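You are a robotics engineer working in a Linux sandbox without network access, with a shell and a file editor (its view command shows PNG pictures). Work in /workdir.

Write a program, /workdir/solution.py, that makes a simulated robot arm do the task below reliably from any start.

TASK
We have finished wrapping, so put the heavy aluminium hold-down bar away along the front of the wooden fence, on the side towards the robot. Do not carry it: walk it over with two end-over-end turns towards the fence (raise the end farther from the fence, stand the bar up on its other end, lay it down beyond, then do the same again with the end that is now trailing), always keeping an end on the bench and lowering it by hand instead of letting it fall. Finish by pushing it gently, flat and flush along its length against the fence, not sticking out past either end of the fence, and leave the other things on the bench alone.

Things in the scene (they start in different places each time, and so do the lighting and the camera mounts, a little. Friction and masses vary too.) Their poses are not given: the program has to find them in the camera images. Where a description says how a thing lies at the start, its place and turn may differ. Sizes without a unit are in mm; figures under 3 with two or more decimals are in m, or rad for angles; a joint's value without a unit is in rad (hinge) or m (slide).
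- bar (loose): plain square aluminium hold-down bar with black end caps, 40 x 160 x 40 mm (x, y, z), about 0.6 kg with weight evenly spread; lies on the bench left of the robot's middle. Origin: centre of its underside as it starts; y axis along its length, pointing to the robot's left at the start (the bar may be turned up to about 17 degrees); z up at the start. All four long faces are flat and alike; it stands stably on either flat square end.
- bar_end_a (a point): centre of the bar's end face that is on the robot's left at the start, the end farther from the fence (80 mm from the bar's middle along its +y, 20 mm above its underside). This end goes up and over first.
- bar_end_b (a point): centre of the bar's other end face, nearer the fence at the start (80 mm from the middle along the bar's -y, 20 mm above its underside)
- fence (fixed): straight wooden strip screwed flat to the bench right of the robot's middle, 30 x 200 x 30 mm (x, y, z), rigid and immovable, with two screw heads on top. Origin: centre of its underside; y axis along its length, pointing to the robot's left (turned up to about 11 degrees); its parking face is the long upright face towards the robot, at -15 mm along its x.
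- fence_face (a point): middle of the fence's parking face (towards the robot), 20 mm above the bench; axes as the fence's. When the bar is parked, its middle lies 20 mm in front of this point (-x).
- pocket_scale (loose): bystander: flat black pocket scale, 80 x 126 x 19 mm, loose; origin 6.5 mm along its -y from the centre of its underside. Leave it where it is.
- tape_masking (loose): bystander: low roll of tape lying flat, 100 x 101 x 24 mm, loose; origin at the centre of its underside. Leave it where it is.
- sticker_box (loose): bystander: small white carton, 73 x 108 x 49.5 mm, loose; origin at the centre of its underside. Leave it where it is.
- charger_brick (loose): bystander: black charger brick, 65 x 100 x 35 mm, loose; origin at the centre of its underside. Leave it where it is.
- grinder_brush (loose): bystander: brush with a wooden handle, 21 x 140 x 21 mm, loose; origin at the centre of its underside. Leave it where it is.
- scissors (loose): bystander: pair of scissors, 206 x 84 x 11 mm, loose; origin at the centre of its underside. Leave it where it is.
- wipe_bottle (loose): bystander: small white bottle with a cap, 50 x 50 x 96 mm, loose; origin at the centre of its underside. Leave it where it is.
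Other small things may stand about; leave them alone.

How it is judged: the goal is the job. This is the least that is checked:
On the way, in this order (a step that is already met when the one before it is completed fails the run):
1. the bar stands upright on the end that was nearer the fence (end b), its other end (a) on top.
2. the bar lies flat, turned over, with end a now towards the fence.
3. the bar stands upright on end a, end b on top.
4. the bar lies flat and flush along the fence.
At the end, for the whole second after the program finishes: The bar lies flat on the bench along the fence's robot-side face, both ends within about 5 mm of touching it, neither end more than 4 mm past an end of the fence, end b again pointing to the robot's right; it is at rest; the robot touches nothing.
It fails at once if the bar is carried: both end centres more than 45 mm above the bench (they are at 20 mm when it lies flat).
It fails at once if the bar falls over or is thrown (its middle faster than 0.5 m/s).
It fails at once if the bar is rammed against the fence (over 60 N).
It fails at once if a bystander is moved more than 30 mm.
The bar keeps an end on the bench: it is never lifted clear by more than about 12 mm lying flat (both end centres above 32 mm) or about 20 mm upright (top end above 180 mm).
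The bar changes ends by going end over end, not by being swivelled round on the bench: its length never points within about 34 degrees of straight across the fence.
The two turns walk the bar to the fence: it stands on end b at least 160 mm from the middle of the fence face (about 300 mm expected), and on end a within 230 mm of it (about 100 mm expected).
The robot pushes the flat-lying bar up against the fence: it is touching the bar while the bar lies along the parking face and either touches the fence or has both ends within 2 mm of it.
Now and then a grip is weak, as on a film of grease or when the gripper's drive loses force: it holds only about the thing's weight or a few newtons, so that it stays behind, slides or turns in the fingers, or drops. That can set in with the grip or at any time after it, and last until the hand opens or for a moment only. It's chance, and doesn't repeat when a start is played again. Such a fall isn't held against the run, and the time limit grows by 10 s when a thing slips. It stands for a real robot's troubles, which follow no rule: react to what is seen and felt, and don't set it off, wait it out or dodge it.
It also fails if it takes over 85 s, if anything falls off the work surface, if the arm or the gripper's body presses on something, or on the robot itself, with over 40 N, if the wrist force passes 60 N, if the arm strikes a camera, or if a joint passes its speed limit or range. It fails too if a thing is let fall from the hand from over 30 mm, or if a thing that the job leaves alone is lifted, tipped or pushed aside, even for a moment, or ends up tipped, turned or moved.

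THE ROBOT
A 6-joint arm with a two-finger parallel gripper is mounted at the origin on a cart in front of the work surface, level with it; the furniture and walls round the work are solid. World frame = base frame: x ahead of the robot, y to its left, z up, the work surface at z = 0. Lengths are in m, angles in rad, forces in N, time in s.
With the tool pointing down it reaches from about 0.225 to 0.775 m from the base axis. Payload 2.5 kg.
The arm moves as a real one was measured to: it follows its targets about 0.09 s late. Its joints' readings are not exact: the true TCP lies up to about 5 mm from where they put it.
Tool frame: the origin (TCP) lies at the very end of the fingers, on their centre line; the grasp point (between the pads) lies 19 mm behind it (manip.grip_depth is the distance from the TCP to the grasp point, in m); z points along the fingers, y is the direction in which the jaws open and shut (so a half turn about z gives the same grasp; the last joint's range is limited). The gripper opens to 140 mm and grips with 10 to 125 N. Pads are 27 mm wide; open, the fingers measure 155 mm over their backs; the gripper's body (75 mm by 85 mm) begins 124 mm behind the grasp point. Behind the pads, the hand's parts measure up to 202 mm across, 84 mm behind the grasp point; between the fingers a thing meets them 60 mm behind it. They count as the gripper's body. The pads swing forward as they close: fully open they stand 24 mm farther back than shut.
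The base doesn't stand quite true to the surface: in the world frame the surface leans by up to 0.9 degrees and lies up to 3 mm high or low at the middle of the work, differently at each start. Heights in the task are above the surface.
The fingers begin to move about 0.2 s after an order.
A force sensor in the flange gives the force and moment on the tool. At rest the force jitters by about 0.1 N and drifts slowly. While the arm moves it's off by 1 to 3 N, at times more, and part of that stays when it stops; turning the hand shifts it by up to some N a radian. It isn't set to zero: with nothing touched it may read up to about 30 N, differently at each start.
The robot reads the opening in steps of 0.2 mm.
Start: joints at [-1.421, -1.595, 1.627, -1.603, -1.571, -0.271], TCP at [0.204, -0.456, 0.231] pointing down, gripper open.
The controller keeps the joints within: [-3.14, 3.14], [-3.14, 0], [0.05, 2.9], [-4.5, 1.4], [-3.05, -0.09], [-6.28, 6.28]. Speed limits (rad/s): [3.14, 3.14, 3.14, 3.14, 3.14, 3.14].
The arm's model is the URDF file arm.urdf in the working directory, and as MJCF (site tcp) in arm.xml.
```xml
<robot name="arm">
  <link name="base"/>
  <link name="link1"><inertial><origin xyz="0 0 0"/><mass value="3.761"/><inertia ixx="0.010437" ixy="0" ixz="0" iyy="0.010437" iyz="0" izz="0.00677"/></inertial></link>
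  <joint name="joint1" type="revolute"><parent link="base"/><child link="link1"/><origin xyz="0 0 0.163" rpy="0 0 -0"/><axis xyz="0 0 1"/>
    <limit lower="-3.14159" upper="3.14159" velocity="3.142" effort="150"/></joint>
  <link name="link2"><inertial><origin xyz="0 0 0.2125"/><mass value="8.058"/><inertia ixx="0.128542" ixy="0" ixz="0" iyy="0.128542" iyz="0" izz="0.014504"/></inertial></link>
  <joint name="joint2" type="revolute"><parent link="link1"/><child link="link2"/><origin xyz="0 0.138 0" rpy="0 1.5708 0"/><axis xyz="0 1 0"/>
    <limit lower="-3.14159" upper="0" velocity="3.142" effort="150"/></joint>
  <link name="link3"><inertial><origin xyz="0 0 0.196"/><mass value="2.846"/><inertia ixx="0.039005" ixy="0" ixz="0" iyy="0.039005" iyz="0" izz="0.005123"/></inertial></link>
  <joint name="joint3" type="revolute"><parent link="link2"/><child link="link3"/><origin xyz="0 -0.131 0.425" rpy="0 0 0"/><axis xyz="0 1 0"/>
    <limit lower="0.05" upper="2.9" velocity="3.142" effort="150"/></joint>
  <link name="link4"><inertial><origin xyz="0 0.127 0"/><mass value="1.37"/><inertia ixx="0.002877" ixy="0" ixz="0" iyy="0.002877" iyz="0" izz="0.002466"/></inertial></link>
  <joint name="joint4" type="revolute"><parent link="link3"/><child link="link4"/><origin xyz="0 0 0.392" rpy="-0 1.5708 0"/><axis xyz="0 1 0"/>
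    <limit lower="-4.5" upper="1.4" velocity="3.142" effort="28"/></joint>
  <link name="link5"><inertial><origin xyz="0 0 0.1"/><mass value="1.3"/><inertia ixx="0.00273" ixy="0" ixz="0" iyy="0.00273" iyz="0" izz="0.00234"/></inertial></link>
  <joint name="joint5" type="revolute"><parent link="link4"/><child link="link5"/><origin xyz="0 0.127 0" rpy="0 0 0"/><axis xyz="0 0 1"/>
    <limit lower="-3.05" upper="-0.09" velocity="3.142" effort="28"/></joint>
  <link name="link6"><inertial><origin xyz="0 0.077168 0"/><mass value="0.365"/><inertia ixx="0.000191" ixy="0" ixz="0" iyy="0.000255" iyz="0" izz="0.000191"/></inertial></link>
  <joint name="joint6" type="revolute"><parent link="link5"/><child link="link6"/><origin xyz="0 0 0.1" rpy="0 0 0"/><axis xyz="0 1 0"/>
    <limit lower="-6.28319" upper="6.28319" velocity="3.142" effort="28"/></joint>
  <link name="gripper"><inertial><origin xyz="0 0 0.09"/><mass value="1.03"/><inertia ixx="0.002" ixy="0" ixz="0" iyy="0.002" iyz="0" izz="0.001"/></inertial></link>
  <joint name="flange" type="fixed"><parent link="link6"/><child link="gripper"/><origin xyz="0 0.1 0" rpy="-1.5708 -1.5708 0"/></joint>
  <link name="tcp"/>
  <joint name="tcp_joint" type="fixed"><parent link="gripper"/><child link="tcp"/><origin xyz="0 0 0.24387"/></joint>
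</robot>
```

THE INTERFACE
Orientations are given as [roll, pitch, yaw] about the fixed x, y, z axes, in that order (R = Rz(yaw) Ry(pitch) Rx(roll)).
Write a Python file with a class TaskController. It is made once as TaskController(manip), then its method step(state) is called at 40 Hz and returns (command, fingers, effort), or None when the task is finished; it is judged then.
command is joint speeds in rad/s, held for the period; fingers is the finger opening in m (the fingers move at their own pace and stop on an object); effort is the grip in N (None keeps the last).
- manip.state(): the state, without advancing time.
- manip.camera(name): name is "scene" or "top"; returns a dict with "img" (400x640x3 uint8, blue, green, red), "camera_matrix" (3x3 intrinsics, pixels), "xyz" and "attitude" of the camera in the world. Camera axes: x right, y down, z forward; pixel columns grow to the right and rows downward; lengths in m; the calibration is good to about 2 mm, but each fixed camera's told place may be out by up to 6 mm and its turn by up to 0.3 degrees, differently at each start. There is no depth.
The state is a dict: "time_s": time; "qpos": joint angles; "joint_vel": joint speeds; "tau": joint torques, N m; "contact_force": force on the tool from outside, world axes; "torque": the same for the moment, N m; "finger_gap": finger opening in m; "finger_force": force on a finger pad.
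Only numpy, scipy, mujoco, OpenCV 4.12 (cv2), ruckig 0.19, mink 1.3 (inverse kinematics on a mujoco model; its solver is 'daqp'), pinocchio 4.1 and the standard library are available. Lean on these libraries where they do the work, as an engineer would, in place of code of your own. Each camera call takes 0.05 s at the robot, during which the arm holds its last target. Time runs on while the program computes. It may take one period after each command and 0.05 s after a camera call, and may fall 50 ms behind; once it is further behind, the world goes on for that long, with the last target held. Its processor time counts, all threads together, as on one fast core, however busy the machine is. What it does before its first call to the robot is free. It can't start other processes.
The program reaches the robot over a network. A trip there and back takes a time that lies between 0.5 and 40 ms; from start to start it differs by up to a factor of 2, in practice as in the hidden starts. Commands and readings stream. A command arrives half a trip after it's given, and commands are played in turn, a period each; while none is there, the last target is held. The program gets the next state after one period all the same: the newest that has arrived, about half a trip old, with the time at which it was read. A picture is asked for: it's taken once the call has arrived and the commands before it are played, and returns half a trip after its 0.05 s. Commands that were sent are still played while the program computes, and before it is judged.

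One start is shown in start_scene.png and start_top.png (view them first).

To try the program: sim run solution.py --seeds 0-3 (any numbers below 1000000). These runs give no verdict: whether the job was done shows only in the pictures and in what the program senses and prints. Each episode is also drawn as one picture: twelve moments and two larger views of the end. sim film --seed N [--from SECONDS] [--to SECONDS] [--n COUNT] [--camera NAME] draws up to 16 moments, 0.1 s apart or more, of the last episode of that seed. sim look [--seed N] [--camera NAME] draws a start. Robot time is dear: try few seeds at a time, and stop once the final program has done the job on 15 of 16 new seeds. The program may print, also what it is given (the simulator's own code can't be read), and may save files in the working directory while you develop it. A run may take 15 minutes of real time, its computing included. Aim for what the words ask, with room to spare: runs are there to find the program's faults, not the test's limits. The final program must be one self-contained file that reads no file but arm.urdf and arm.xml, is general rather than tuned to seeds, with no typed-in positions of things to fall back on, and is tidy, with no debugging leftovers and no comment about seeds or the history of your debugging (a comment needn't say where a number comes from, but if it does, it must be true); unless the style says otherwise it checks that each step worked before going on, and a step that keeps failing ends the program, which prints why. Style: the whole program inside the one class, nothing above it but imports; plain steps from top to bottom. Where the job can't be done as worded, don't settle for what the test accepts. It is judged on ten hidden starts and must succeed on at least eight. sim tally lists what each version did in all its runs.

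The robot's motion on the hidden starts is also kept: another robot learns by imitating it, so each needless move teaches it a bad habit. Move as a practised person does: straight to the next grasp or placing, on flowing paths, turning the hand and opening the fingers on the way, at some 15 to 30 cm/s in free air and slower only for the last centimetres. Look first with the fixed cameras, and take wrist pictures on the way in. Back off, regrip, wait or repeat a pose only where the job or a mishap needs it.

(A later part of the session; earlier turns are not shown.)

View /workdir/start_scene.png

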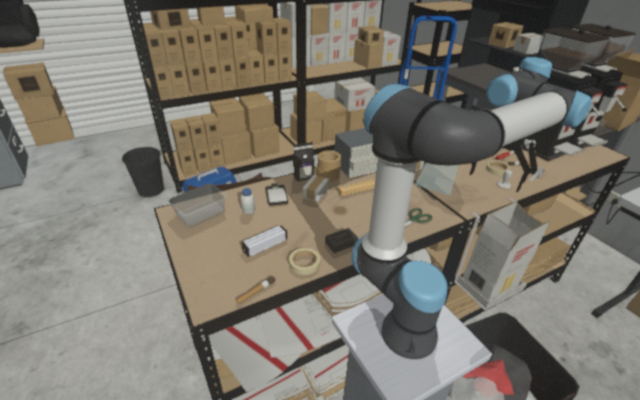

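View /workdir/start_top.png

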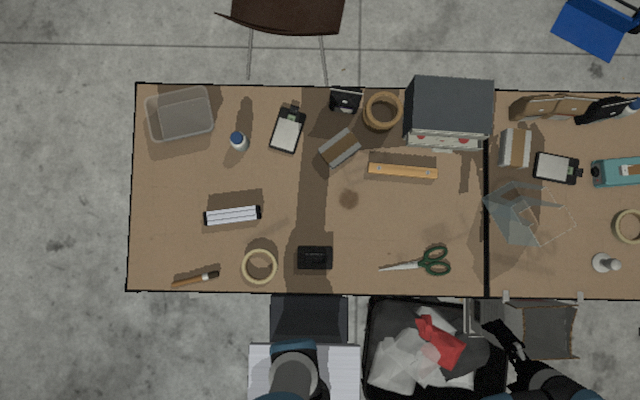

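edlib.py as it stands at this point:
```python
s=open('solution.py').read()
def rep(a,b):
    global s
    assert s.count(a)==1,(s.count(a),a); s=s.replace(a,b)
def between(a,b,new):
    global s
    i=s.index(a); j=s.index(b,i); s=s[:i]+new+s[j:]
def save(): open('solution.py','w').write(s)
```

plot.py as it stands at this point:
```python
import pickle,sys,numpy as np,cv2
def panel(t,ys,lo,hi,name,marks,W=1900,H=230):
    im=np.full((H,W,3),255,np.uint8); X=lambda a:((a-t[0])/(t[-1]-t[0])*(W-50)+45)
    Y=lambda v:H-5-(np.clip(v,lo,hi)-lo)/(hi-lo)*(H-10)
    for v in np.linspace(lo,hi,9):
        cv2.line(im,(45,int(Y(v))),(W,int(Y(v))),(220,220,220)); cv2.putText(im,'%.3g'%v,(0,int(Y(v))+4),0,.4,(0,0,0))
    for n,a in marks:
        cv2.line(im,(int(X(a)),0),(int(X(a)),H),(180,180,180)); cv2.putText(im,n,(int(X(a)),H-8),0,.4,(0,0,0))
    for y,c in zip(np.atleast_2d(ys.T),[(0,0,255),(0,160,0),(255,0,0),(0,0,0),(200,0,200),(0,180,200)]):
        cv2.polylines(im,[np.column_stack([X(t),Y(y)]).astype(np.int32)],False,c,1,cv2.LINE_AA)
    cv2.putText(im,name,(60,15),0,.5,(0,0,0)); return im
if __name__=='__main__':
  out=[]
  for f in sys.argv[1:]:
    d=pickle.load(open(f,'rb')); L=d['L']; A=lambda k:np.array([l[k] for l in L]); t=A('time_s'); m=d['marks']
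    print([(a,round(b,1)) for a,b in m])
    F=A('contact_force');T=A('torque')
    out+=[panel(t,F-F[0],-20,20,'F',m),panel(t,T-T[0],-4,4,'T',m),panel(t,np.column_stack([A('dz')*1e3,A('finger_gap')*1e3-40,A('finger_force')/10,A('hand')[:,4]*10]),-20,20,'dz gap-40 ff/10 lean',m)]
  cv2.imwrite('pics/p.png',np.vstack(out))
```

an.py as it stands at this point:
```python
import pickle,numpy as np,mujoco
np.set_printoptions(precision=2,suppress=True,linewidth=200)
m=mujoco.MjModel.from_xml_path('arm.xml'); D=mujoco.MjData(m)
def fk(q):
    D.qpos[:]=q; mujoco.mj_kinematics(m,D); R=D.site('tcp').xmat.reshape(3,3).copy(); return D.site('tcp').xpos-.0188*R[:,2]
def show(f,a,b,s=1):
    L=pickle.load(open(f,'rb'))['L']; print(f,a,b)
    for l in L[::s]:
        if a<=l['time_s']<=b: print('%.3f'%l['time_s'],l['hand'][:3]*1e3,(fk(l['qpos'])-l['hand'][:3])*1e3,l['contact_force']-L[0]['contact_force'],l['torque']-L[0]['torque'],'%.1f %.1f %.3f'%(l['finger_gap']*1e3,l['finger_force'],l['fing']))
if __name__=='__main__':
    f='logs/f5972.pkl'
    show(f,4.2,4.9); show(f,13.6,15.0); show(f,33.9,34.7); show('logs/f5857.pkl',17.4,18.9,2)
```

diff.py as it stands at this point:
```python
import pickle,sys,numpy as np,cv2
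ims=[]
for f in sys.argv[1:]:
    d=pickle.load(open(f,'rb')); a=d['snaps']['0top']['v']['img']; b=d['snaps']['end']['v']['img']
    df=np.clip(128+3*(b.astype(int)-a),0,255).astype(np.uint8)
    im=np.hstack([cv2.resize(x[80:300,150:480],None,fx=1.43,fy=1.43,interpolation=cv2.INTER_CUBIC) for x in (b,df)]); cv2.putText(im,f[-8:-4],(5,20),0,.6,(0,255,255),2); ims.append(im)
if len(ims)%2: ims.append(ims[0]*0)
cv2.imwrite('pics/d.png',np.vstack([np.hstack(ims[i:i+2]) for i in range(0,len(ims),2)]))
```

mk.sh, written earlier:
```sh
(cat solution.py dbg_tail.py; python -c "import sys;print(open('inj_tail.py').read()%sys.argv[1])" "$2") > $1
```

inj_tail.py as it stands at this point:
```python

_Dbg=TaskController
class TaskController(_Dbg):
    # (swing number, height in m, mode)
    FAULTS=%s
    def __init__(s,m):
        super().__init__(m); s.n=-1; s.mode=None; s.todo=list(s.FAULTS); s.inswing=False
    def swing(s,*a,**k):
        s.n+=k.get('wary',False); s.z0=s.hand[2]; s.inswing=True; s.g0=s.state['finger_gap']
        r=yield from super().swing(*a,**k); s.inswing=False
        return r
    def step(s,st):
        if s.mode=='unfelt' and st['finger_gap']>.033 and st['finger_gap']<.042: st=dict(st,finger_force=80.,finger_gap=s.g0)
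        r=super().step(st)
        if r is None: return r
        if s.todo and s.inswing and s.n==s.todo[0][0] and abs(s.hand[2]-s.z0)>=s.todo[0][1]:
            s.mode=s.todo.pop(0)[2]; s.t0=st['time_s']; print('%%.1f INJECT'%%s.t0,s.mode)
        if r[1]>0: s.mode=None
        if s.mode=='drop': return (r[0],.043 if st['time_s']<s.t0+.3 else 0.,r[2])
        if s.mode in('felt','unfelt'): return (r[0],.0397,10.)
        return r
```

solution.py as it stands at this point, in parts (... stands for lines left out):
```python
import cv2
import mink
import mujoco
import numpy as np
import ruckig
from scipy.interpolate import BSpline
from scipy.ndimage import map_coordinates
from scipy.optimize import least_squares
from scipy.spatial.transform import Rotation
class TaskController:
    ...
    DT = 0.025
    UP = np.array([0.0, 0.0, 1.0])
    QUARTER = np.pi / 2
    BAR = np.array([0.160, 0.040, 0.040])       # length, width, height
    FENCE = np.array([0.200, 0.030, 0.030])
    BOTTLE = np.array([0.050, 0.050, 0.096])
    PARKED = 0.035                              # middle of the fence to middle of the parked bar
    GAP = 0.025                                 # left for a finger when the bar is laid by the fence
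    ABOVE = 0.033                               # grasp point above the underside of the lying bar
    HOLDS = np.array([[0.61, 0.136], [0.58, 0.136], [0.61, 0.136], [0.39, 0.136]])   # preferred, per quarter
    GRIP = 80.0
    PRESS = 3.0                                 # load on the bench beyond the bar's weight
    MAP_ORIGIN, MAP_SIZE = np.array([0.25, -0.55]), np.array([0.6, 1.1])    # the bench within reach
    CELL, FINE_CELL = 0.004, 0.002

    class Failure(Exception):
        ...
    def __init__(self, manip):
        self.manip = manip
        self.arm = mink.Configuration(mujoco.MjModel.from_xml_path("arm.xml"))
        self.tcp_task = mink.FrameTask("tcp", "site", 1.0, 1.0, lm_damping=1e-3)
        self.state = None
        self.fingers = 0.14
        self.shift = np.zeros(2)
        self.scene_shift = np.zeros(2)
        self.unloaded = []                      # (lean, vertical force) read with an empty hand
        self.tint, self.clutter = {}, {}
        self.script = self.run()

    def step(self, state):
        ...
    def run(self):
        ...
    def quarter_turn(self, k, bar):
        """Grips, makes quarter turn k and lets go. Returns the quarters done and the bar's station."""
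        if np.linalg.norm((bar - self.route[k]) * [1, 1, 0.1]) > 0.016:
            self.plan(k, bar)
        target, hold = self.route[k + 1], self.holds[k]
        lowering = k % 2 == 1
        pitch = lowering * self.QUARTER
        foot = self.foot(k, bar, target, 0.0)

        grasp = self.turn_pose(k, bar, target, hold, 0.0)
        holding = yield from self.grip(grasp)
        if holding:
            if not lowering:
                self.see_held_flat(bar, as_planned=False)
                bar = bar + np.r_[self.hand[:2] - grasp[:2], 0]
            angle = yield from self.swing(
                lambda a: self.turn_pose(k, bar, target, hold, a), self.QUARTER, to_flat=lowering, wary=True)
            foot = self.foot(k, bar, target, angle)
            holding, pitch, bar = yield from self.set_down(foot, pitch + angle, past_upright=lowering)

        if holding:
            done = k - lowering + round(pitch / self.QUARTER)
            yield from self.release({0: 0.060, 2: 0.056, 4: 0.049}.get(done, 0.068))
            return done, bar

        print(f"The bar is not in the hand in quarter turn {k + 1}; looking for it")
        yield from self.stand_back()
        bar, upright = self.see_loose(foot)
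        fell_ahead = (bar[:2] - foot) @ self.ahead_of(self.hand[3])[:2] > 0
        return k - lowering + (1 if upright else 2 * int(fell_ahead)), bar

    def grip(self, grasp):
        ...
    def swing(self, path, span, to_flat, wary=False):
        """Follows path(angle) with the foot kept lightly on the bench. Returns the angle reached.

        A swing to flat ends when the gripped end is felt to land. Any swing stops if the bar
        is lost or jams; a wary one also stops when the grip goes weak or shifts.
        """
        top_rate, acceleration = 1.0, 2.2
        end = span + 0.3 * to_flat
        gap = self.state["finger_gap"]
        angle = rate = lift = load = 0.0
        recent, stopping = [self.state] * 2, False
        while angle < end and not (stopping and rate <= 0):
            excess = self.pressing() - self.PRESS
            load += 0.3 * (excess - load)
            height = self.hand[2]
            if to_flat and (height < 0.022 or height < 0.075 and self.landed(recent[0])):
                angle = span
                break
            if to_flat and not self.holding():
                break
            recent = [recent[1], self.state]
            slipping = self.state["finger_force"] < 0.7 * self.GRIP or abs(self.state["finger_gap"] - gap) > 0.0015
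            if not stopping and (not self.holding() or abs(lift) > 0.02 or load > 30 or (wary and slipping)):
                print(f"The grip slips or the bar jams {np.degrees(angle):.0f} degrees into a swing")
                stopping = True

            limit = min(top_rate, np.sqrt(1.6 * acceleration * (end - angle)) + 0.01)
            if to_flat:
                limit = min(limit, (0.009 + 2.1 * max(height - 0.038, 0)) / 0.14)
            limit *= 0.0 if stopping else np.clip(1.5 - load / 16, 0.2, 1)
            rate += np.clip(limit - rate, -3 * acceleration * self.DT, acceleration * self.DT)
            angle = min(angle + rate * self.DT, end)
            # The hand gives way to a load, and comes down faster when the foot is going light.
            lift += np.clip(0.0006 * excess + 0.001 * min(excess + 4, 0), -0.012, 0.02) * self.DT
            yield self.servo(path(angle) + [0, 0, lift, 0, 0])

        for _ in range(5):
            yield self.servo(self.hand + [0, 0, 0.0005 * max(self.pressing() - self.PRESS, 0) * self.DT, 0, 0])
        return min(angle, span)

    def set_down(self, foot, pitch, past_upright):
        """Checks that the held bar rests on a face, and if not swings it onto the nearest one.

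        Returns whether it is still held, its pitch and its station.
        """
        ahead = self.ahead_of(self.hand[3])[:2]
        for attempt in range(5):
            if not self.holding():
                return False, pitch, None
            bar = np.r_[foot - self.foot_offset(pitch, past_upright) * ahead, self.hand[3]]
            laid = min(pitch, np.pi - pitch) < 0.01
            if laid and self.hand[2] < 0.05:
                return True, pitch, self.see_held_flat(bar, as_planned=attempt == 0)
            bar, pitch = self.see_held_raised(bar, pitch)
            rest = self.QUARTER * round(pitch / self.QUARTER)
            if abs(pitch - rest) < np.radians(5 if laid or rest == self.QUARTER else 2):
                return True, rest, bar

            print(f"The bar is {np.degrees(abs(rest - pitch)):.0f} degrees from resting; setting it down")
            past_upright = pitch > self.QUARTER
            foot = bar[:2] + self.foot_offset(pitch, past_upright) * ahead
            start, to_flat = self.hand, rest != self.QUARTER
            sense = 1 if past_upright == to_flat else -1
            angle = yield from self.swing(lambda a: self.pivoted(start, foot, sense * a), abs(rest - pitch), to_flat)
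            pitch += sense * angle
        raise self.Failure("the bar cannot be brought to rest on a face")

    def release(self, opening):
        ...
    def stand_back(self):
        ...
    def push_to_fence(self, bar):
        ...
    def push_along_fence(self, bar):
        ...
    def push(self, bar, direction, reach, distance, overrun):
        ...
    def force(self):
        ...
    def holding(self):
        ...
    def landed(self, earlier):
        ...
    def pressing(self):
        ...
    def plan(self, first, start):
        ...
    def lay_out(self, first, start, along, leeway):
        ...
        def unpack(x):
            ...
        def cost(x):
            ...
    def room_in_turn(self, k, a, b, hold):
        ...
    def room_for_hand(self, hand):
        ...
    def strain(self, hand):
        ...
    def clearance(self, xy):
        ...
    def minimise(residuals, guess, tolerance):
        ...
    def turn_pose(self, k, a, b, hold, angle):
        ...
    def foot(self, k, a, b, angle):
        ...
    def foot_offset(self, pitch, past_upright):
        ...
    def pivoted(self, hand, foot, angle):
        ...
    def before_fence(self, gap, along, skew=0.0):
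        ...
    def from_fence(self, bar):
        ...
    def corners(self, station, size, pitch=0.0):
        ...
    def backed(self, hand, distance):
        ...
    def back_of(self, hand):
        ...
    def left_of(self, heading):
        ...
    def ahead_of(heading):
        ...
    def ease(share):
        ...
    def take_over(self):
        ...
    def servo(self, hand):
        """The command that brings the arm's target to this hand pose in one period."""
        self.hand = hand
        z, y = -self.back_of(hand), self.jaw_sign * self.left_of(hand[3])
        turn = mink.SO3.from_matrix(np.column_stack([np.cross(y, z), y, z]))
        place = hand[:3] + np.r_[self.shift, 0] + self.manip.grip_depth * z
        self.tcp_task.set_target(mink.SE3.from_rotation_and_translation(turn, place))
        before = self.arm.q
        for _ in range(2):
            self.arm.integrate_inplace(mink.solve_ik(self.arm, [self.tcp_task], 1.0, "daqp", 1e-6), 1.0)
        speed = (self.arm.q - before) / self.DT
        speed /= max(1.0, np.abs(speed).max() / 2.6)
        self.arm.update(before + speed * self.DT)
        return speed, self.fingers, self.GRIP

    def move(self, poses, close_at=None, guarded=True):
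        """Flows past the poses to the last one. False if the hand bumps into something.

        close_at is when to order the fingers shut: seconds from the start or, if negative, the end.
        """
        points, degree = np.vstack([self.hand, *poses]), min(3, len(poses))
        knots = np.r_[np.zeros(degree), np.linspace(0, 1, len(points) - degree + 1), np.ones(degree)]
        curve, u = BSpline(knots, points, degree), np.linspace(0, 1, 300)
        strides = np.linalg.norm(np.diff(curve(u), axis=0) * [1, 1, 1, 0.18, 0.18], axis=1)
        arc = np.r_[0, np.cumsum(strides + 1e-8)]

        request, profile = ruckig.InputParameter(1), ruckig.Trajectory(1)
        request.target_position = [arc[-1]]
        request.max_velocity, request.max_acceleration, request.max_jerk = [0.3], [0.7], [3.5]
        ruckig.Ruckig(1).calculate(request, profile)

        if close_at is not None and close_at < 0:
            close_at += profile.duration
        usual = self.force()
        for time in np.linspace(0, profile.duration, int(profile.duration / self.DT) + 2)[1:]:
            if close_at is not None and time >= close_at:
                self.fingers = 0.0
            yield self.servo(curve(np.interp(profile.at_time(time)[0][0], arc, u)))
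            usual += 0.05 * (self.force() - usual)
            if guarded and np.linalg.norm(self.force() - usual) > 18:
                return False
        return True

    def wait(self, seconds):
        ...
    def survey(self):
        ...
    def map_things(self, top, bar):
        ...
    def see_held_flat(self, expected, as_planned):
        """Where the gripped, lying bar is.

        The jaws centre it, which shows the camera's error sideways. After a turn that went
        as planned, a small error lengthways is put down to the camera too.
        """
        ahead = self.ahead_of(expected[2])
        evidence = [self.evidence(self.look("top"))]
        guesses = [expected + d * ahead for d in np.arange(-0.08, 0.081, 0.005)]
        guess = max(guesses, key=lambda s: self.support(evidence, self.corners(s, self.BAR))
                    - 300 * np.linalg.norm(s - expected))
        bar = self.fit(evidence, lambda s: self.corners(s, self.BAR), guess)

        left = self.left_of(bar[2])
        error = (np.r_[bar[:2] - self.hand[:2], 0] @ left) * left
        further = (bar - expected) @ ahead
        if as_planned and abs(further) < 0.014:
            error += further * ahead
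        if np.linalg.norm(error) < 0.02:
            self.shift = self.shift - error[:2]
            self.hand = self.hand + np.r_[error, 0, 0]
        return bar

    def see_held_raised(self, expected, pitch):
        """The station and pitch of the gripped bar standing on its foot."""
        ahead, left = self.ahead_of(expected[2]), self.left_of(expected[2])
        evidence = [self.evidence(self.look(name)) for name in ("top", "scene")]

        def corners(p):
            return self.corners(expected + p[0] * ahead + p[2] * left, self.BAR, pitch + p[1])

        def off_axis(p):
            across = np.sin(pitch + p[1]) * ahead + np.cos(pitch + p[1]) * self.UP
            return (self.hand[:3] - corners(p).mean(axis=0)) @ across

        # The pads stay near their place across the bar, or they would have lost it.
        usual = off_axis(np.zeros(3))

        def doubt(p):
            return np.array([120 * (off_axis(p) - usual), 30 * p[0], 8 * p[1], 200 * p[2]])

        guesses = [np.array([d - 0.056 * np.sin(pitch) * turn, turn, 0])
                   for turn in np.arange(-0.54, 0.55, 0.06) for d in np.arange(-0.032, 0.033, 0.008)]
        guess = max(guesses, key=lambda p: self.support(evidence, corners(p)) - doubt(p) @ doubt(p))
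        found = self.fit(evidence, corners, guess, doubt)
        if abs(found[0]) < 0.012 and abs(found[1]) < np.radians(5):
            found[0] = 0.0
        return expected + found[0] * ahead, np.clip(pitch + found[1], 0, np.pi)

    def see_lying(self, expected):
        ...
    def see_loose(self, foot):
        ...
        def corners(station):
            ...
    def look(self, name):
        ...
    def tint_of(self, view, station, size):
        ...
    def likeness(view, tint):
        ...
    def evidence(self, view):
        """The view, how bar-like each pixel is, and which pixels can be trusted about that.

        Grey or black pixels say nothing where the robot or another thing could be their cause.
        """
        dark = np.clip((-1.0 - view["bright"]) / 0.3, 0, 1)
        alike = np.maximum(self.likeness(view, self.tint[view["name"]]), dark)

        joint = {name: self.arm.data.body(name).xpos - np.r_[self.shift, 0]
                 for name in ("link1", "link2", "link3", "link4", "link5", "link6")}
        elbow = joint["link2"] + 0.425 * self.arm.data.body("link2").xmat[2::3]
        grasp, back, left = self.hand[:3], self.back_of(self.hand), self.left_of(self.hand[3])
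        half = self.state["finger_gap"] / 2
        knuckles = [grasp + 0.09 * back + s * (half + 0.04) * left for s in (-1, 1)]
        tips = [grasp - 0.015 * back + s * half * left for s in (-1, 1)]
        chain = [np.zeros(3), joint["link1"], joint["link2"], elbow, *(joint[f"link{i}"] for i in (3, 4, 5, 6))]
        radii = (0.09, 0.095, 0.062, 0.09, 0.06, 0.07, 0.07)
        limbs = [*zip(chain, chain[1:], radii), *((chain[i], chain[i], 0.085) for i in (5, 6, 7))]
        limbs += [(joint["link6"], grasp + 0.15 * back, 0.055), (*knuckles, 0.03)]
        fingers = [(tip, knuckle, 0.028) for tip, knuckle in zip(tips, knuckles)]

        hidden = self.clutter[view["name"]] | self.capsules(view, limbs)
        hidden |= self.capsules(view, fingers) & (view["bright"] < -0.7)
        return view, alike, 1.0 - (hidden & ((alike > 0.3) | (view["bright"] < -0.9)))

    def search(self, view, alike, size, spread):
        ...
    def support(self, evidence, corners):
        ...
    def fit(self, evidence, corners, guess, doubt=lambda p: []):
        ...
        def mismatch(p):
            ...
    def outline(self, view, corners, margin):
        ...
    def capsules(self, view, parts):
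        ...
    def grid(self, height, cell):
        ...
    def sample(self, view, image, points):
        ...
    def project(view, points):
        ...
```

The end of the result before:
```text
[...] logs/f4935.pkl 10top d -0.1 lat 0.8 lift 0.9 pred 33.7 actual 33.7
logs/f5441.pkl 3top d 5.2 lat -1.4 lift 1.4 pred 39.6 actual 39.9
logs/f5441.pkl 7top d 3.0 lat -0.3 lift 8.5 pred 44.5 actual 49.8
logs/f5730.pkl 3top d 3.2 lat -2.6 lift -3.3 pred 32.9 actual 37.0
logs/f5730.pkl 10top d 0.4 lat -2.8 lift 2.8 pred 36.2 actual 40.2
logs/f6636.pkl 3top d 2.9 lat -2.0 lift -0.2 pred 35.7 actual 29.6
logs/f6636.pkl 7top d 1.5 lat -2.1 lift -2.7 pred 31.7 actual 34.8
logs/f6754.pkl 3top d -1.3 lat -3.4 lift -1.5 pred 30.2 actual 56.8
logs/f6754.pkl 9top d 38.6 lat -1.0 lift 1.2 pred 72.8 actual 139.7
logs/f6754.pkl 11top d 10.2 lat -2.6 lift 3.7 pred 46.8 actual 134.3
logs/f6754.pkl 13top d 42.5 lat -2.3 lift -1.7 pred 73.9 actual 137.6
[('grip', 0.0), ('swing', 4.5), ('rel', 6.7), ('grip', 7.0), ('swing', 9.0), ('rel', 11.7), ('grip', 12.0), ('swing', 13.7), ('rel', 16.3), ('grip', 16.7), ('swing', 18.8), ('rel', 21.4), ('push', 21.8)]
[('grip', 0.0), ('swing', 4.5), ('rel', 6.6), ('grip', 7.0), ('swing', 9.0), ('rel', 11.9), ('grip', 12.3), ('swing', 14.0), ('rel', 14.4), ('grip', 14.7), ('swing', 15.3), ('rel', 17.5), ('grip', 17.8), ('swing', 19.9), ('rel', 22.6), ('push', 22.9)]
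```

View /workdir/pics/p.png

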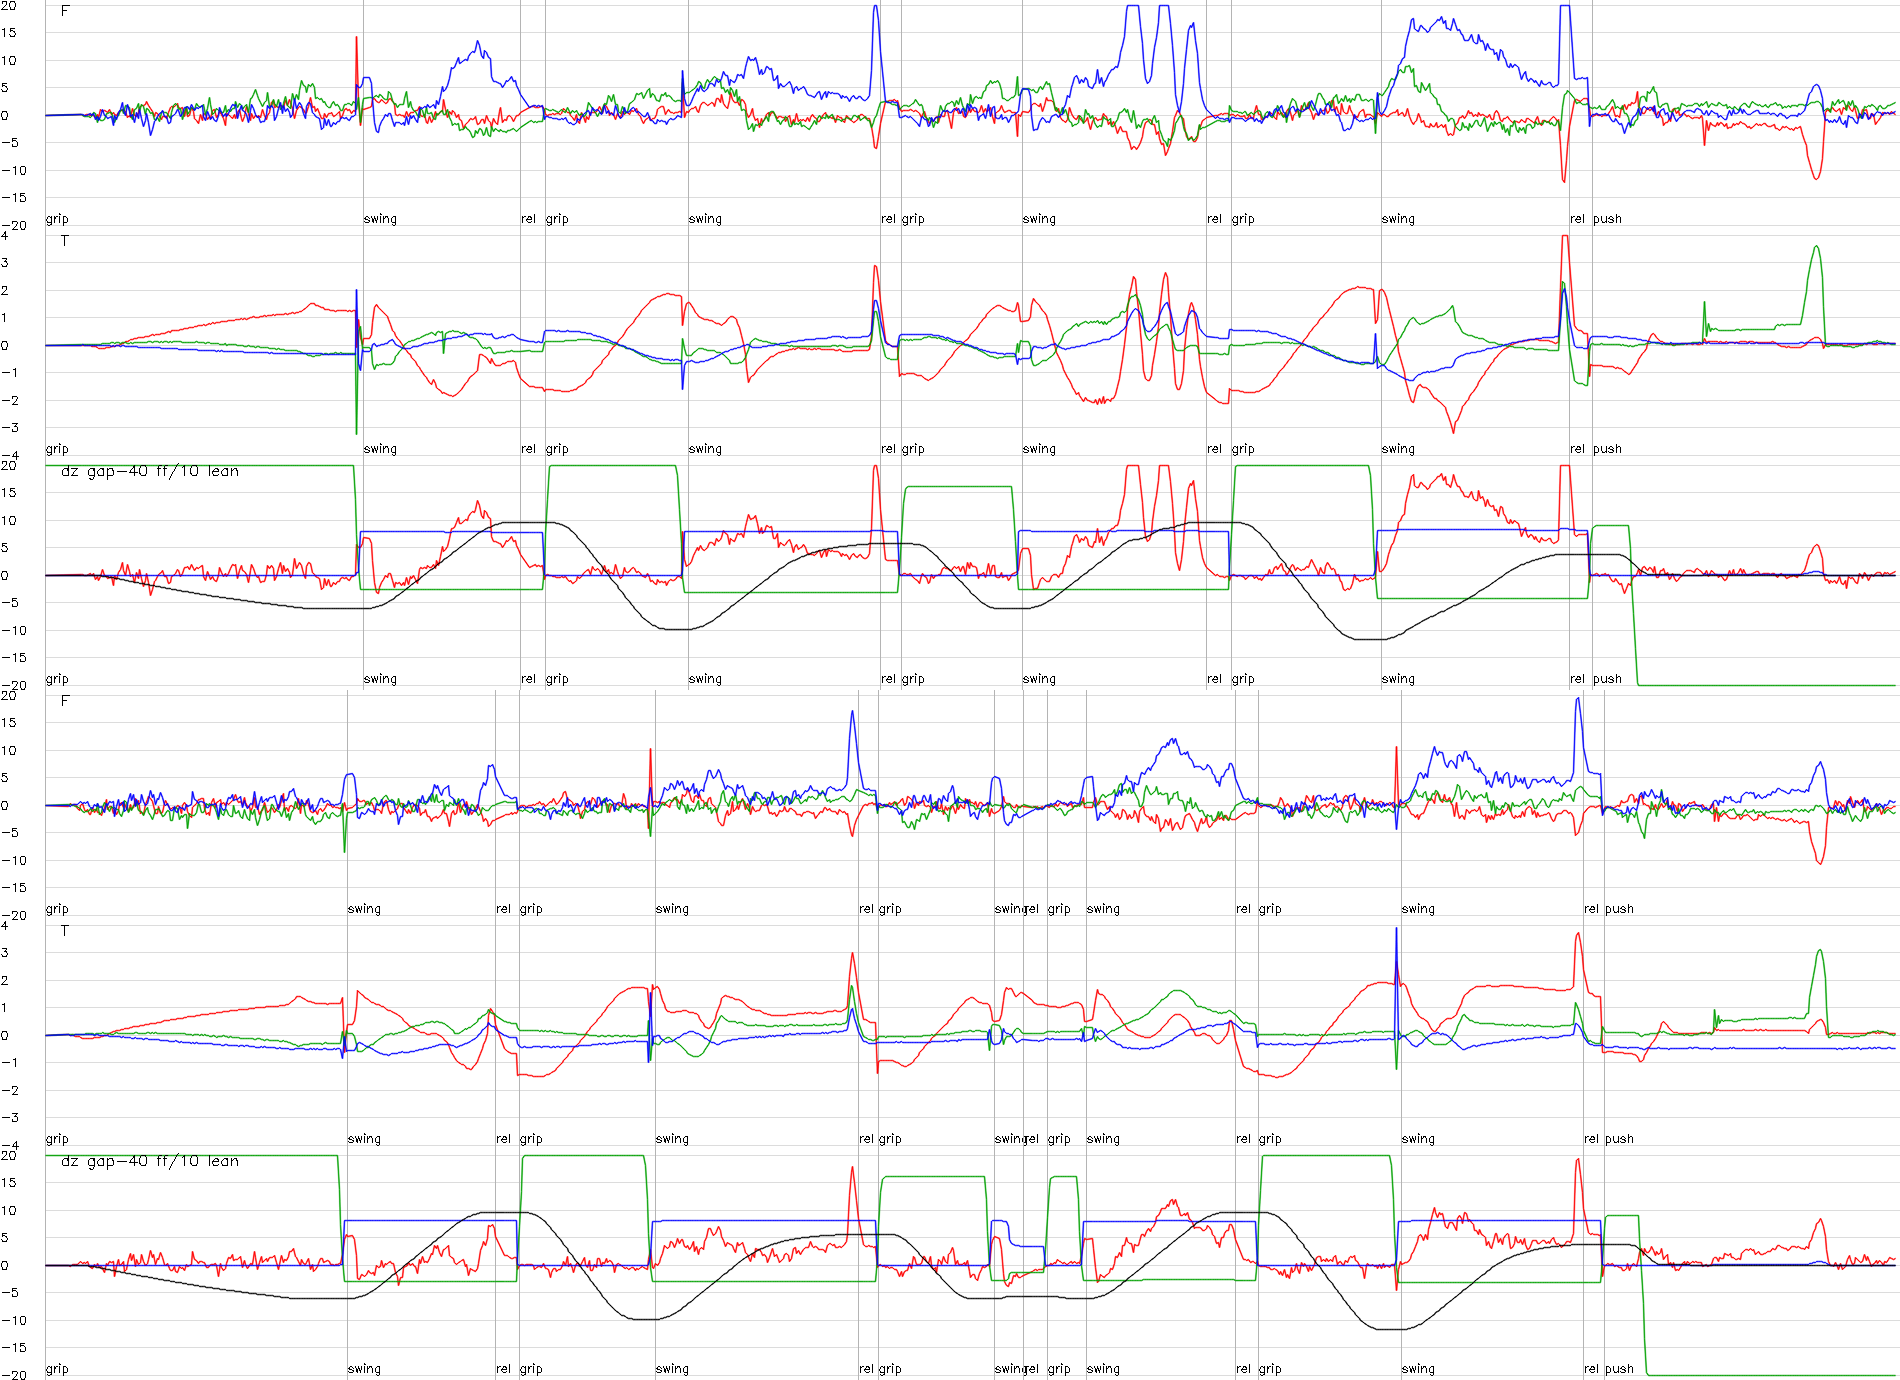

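```bash
cd /workdir; cat > ed.py <<'E'
from edlib import *
rep("self.shift = np.zeros(2)\n","self.shift = np.zeros(3)\n")
rep("place = hand[:3] + np.r_[self.shift, 0] +","place = hand[:3] + self.shift +")
rep(".xpos - np.r_[self.shift, 0]",".xpos - self.shift")
rep("ABOVE = 0.033 ","ABOVE = 0.034 ")
rep('''            self.shift = self.shift - error[:2]
            self.hand = self.hand + np.r_[error, 0, 0]
''','''            self.recalibrate(error)
''')
rep('''    def move(self''','''    def recalibrate(self, error):
        """Notes that the hand is `error` away from where it was thought to be, without moving it."""
        self.shift = self.shift - error
        self.hand = self.hand + np.r_[error, 0, 0]

    def move(self''')
rep('''past_upright=lowering)

''','''past_upright=lowering)
            if holding and not lowering and angle == pitch == self.QUARTER:
                # Standing, the bar is taller than planned by the bench's height error plus the
                # camera's lengthways error, and is seen further on by the one less the other.
                ahead = self.ahead_of(bar[2])
                taller, further = self.hand[2] - hold[1], (bar - target) @ ahead
                if max(abs(taller), abs(further)) < 0.014:
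                    self.recalibrate(0.4 * ((further - taller) * ahead - (further + taller) * self.UP))

''')
rep('''        if abs(found[0]) < 0.012 and abs(found[1]) < np.radians(5):
            found[0] = 0.0
''','''        if abs(pitch + found[1] - self.QUARTER) < self.STANDING:
            found[::2] = self.fit(evidence[:1], lambda p: corners([p[0], self.QUARTER - pitch, p[1]]), found[::2])
''')
rep("np.radians(5 if laid or rest == self.QUARTER else 2)","(self.STANDING if laid or rest == self.QUARTER else np.radians(2))")
rep("""    GRIP =""","""    STANDING = np.radians(6)                    # tilt from which the bar settles gently by itself
    GRIP =""")
rep('''            load += 0.3 * (excess - load)
''','''            load += (0.25 if excess > load else 0.02) * (excess - load)
''')
rep("max(height - 0.038, 0)) / 0.14)","max(height - max(lift, 0) - self.ABOVE - 0.004, 0)) / 0.14)")
rep("np.clip(1.5 - load / 16, 0.2, 1)","np.clip(1.4 - load / 25, 0.3, 1)")
rep("if laid and self.hand[2] < 0.05:","if laid and self.hand[2] < 0.052:")
save()
E
python ed.py; cat solution.py dbg_tail.py > dbg.py
sh mk.sh injA.py "[(0,.07,'drop'),(2,.045,'drop'),(4,.03,'drop')]"
sed -i "s/s.t0+.3 else/s.t0+.45 else/" injA.py
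rm logs/*; sim run dbg.py --seeds 4,17,5 | grep -v drawn & sim run injA.py --seeds 10; wait
```

```text
seed 10: ran (32.67 s, 2.15 s of it while the program computed)
  peaks (forces smoothed over 0.04 s; joint_speed as a share of its limit): {'wrist_N': 11.16, 'joint_speed': 0.54}
  printed:
    5.7 flat [0.5 2.9] shift [-0.1  0.   0. ] z 34.0
    6.5 INJECT drop
    The grip slips or the bar jams 46 degrees into a swing
    7.1 raised [ 1.  13.5] pitch 1.2 exp 50.0 z 125.8
    9.3 flat [-1.1  5. ] shift [0. 0. 0.] z 34.0
    11.5 raised [ 0.2 -2.1] pitch 91.0 exp 90.0 z 136.5
    15.1 INJECT drop
    The grip slips or the bar jams 73 degrees into a swing
    15.6 raised [  2.3 -10.1] pitch 180.0 exp 164.0 z 70.0
    17.5 flat [-3.1  8.2] shift [1.4 1.  1.1] z 34.0
    19.7 raised [-0.5  2.5] pitch 89.6 exp 90.0 z 130.2
    23.3 INJECT drop
    The grip slips or the bar jams 68 degrees into a swing
    23.8 raised [ 0.7 -4.5] pitch 159.4 exp 160.0 z 81.9
    The bar is 21 degrees from resting; setting it down
    The bar is not in the hand in quarter turn 4; looking for it
    26.0 loose (array([ 0.561, -0.267, -1.425]), False)
    31.1 lying [-8.7  0.1  0.2]
    Parked: widest gap 0.4 mm, -8.7 mm off the fence's middle
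    /workdir/logs/f6286.pkl
seed 10 drawn, picture: /workdir/pics/film_58_10.png
1 run
seed 4: ran (27.97 s, 0.41 s of it while the program computed)
  peaks (forces smoothed over 0.04 s; joint_speed as a share of its limit): {'wrist_N': 16.68, 'joint_speed': 0.53}
  printed:
    4.5 flat [-2.7  0.9] shift [ 3.4 -0.8  0. ] z 34.0
    6.7 raised [-1.6 -5. ] pitch 90.5 exp 90.0 z 137.4
    12.2 flat [-2.7  0.4] shift [ 7.5 -0.1  2.7] z 34.6
    14.2 flat [0.9 0.8] shift [6.1 0.4 2.7] z 34.0
    16.4 raised [0.1 0.3] pitch 88.3 exp 90.0 z 137.1
    21.9 flat [-2.7  1. ] shift [ 9.1 -1.3  3. ] z 36.3
    26.6 lying [0.4 0.3 0. ]
    Parked: widest gap 0.4 mm, 0.4 mm off the fence's middle
    /workdir/logs/f5441.pkl
seed 17: ran (37.35 s, 1.73 s of it while the program computed)
  peaks (forces smoothed over 0.04 s; joint_speed as a share of its limit): {'wrist_N': 15.07, 'joint_speed': 0.55}
  printed:
    5.0 flat [-4.2  1.9] shift [ 5.7 -0.3  0. ] z 34.0
    7.3 raised [-0.5 -2.6] pitch 90.1 exp 90.0 z 138.9
    13.0 flat [-1.2  3. ] shift [ 8.  -3.7  2.2] z 33.5
    15.0 flat [0.6 1. ] shift [ 6.9 -3.5  2.2] z 34.0
    17.1 raised [-0.1  1.8] pitch 89.3 exp 90.0 z 130.1
    22.7 flat [-2.1  2.8] shift [ 9.7 -4.6 -0.9] z 34.3
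    27.0 lying [71.2  0.3  0.2]
    32.2 lying [0.6 0.5 0.1]
    35.8 lying [0.6 0.5 0.1]
    Parked: widest gap 0.7 mm, 0.6 mm off the fence's middle
    /workdir/logs/f4764.pkl
seed 5: ran (31.52 s, 1.77 s of it while the program computed)
  peaks (forces smoothed over 0.04 s; joint_speed as a share of its limit): {'wrist_N': 12.79, 'joint_speed': 0.54}
  printed:
    6.0 flat [0.8 1.1] shift [-1.3  0.2  0. ] z 34.0
    8.2 raised [-0.2 -5.5] pitch 91.7 exp 90.0 z 134.3
    The grip slips or the bar jams 3 degrees into a swing
    10.9 raised [-0.  -1.5] pitch 93.6 exp 93.4 z 137.4
    15.2 flat [-3.5  1.9] shift [2.8 1.2 1.5] z 33.5
    17.2 flat [0.4 0.4] shift [1.7 1.1 1.5] z 34.0
    19.4 raised [0.1 2.6] pitch 89.5 exp 90.0 z 131.3
    25.0 flat [-2.4  3.9] shift [ 4.3 -1.9 -1.4] z 34.3
    29.9 lying [-1.2 -0.5  0. ]
    Parked: widest gap -0.5 mm, -1.2 mm off the fence's middle
    /workdir/logs/f5828.pkl
3 run
```

```bash
cd /workdir; cat > prof.py <<'E'
from plot import *
from an import fk
out=[]
for f in sys.argv[1:]:
    d=pickle.load(open(f,'rb')); L=d['L']; A=lambda k:np.array([l[k] for l in L]); t=A('time_s'); m=d['marks']
    p=np.array([fk(q) for q in A('qpos')]); v=np.linalg.norm(np.gradient(p,t,axis=0),axis=1)
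    out+=[panel(t,np.column_stack([v*100,p[:,2]*100,np.abs(A('joint_vel')).max(1)*10]),0,32,'speed cm/s, z cm, joint x10',m),panel(t,np.column_stack([A('dz')*1e3,A('finger_force')/10]),-10,22,'press',m)]
cv2.imwrite('pics/p.png',np.vstack(out))
E
python prof.py logs/f5441.pkl logs/f4764.pkl logs/f5828.pkl; python diff.py logs/*; python -c "import scipy;print(scipy.__version__)"
```

View /workdir/pics/p.png

View /workdir/pics/d.png

```text
1.16.1
```

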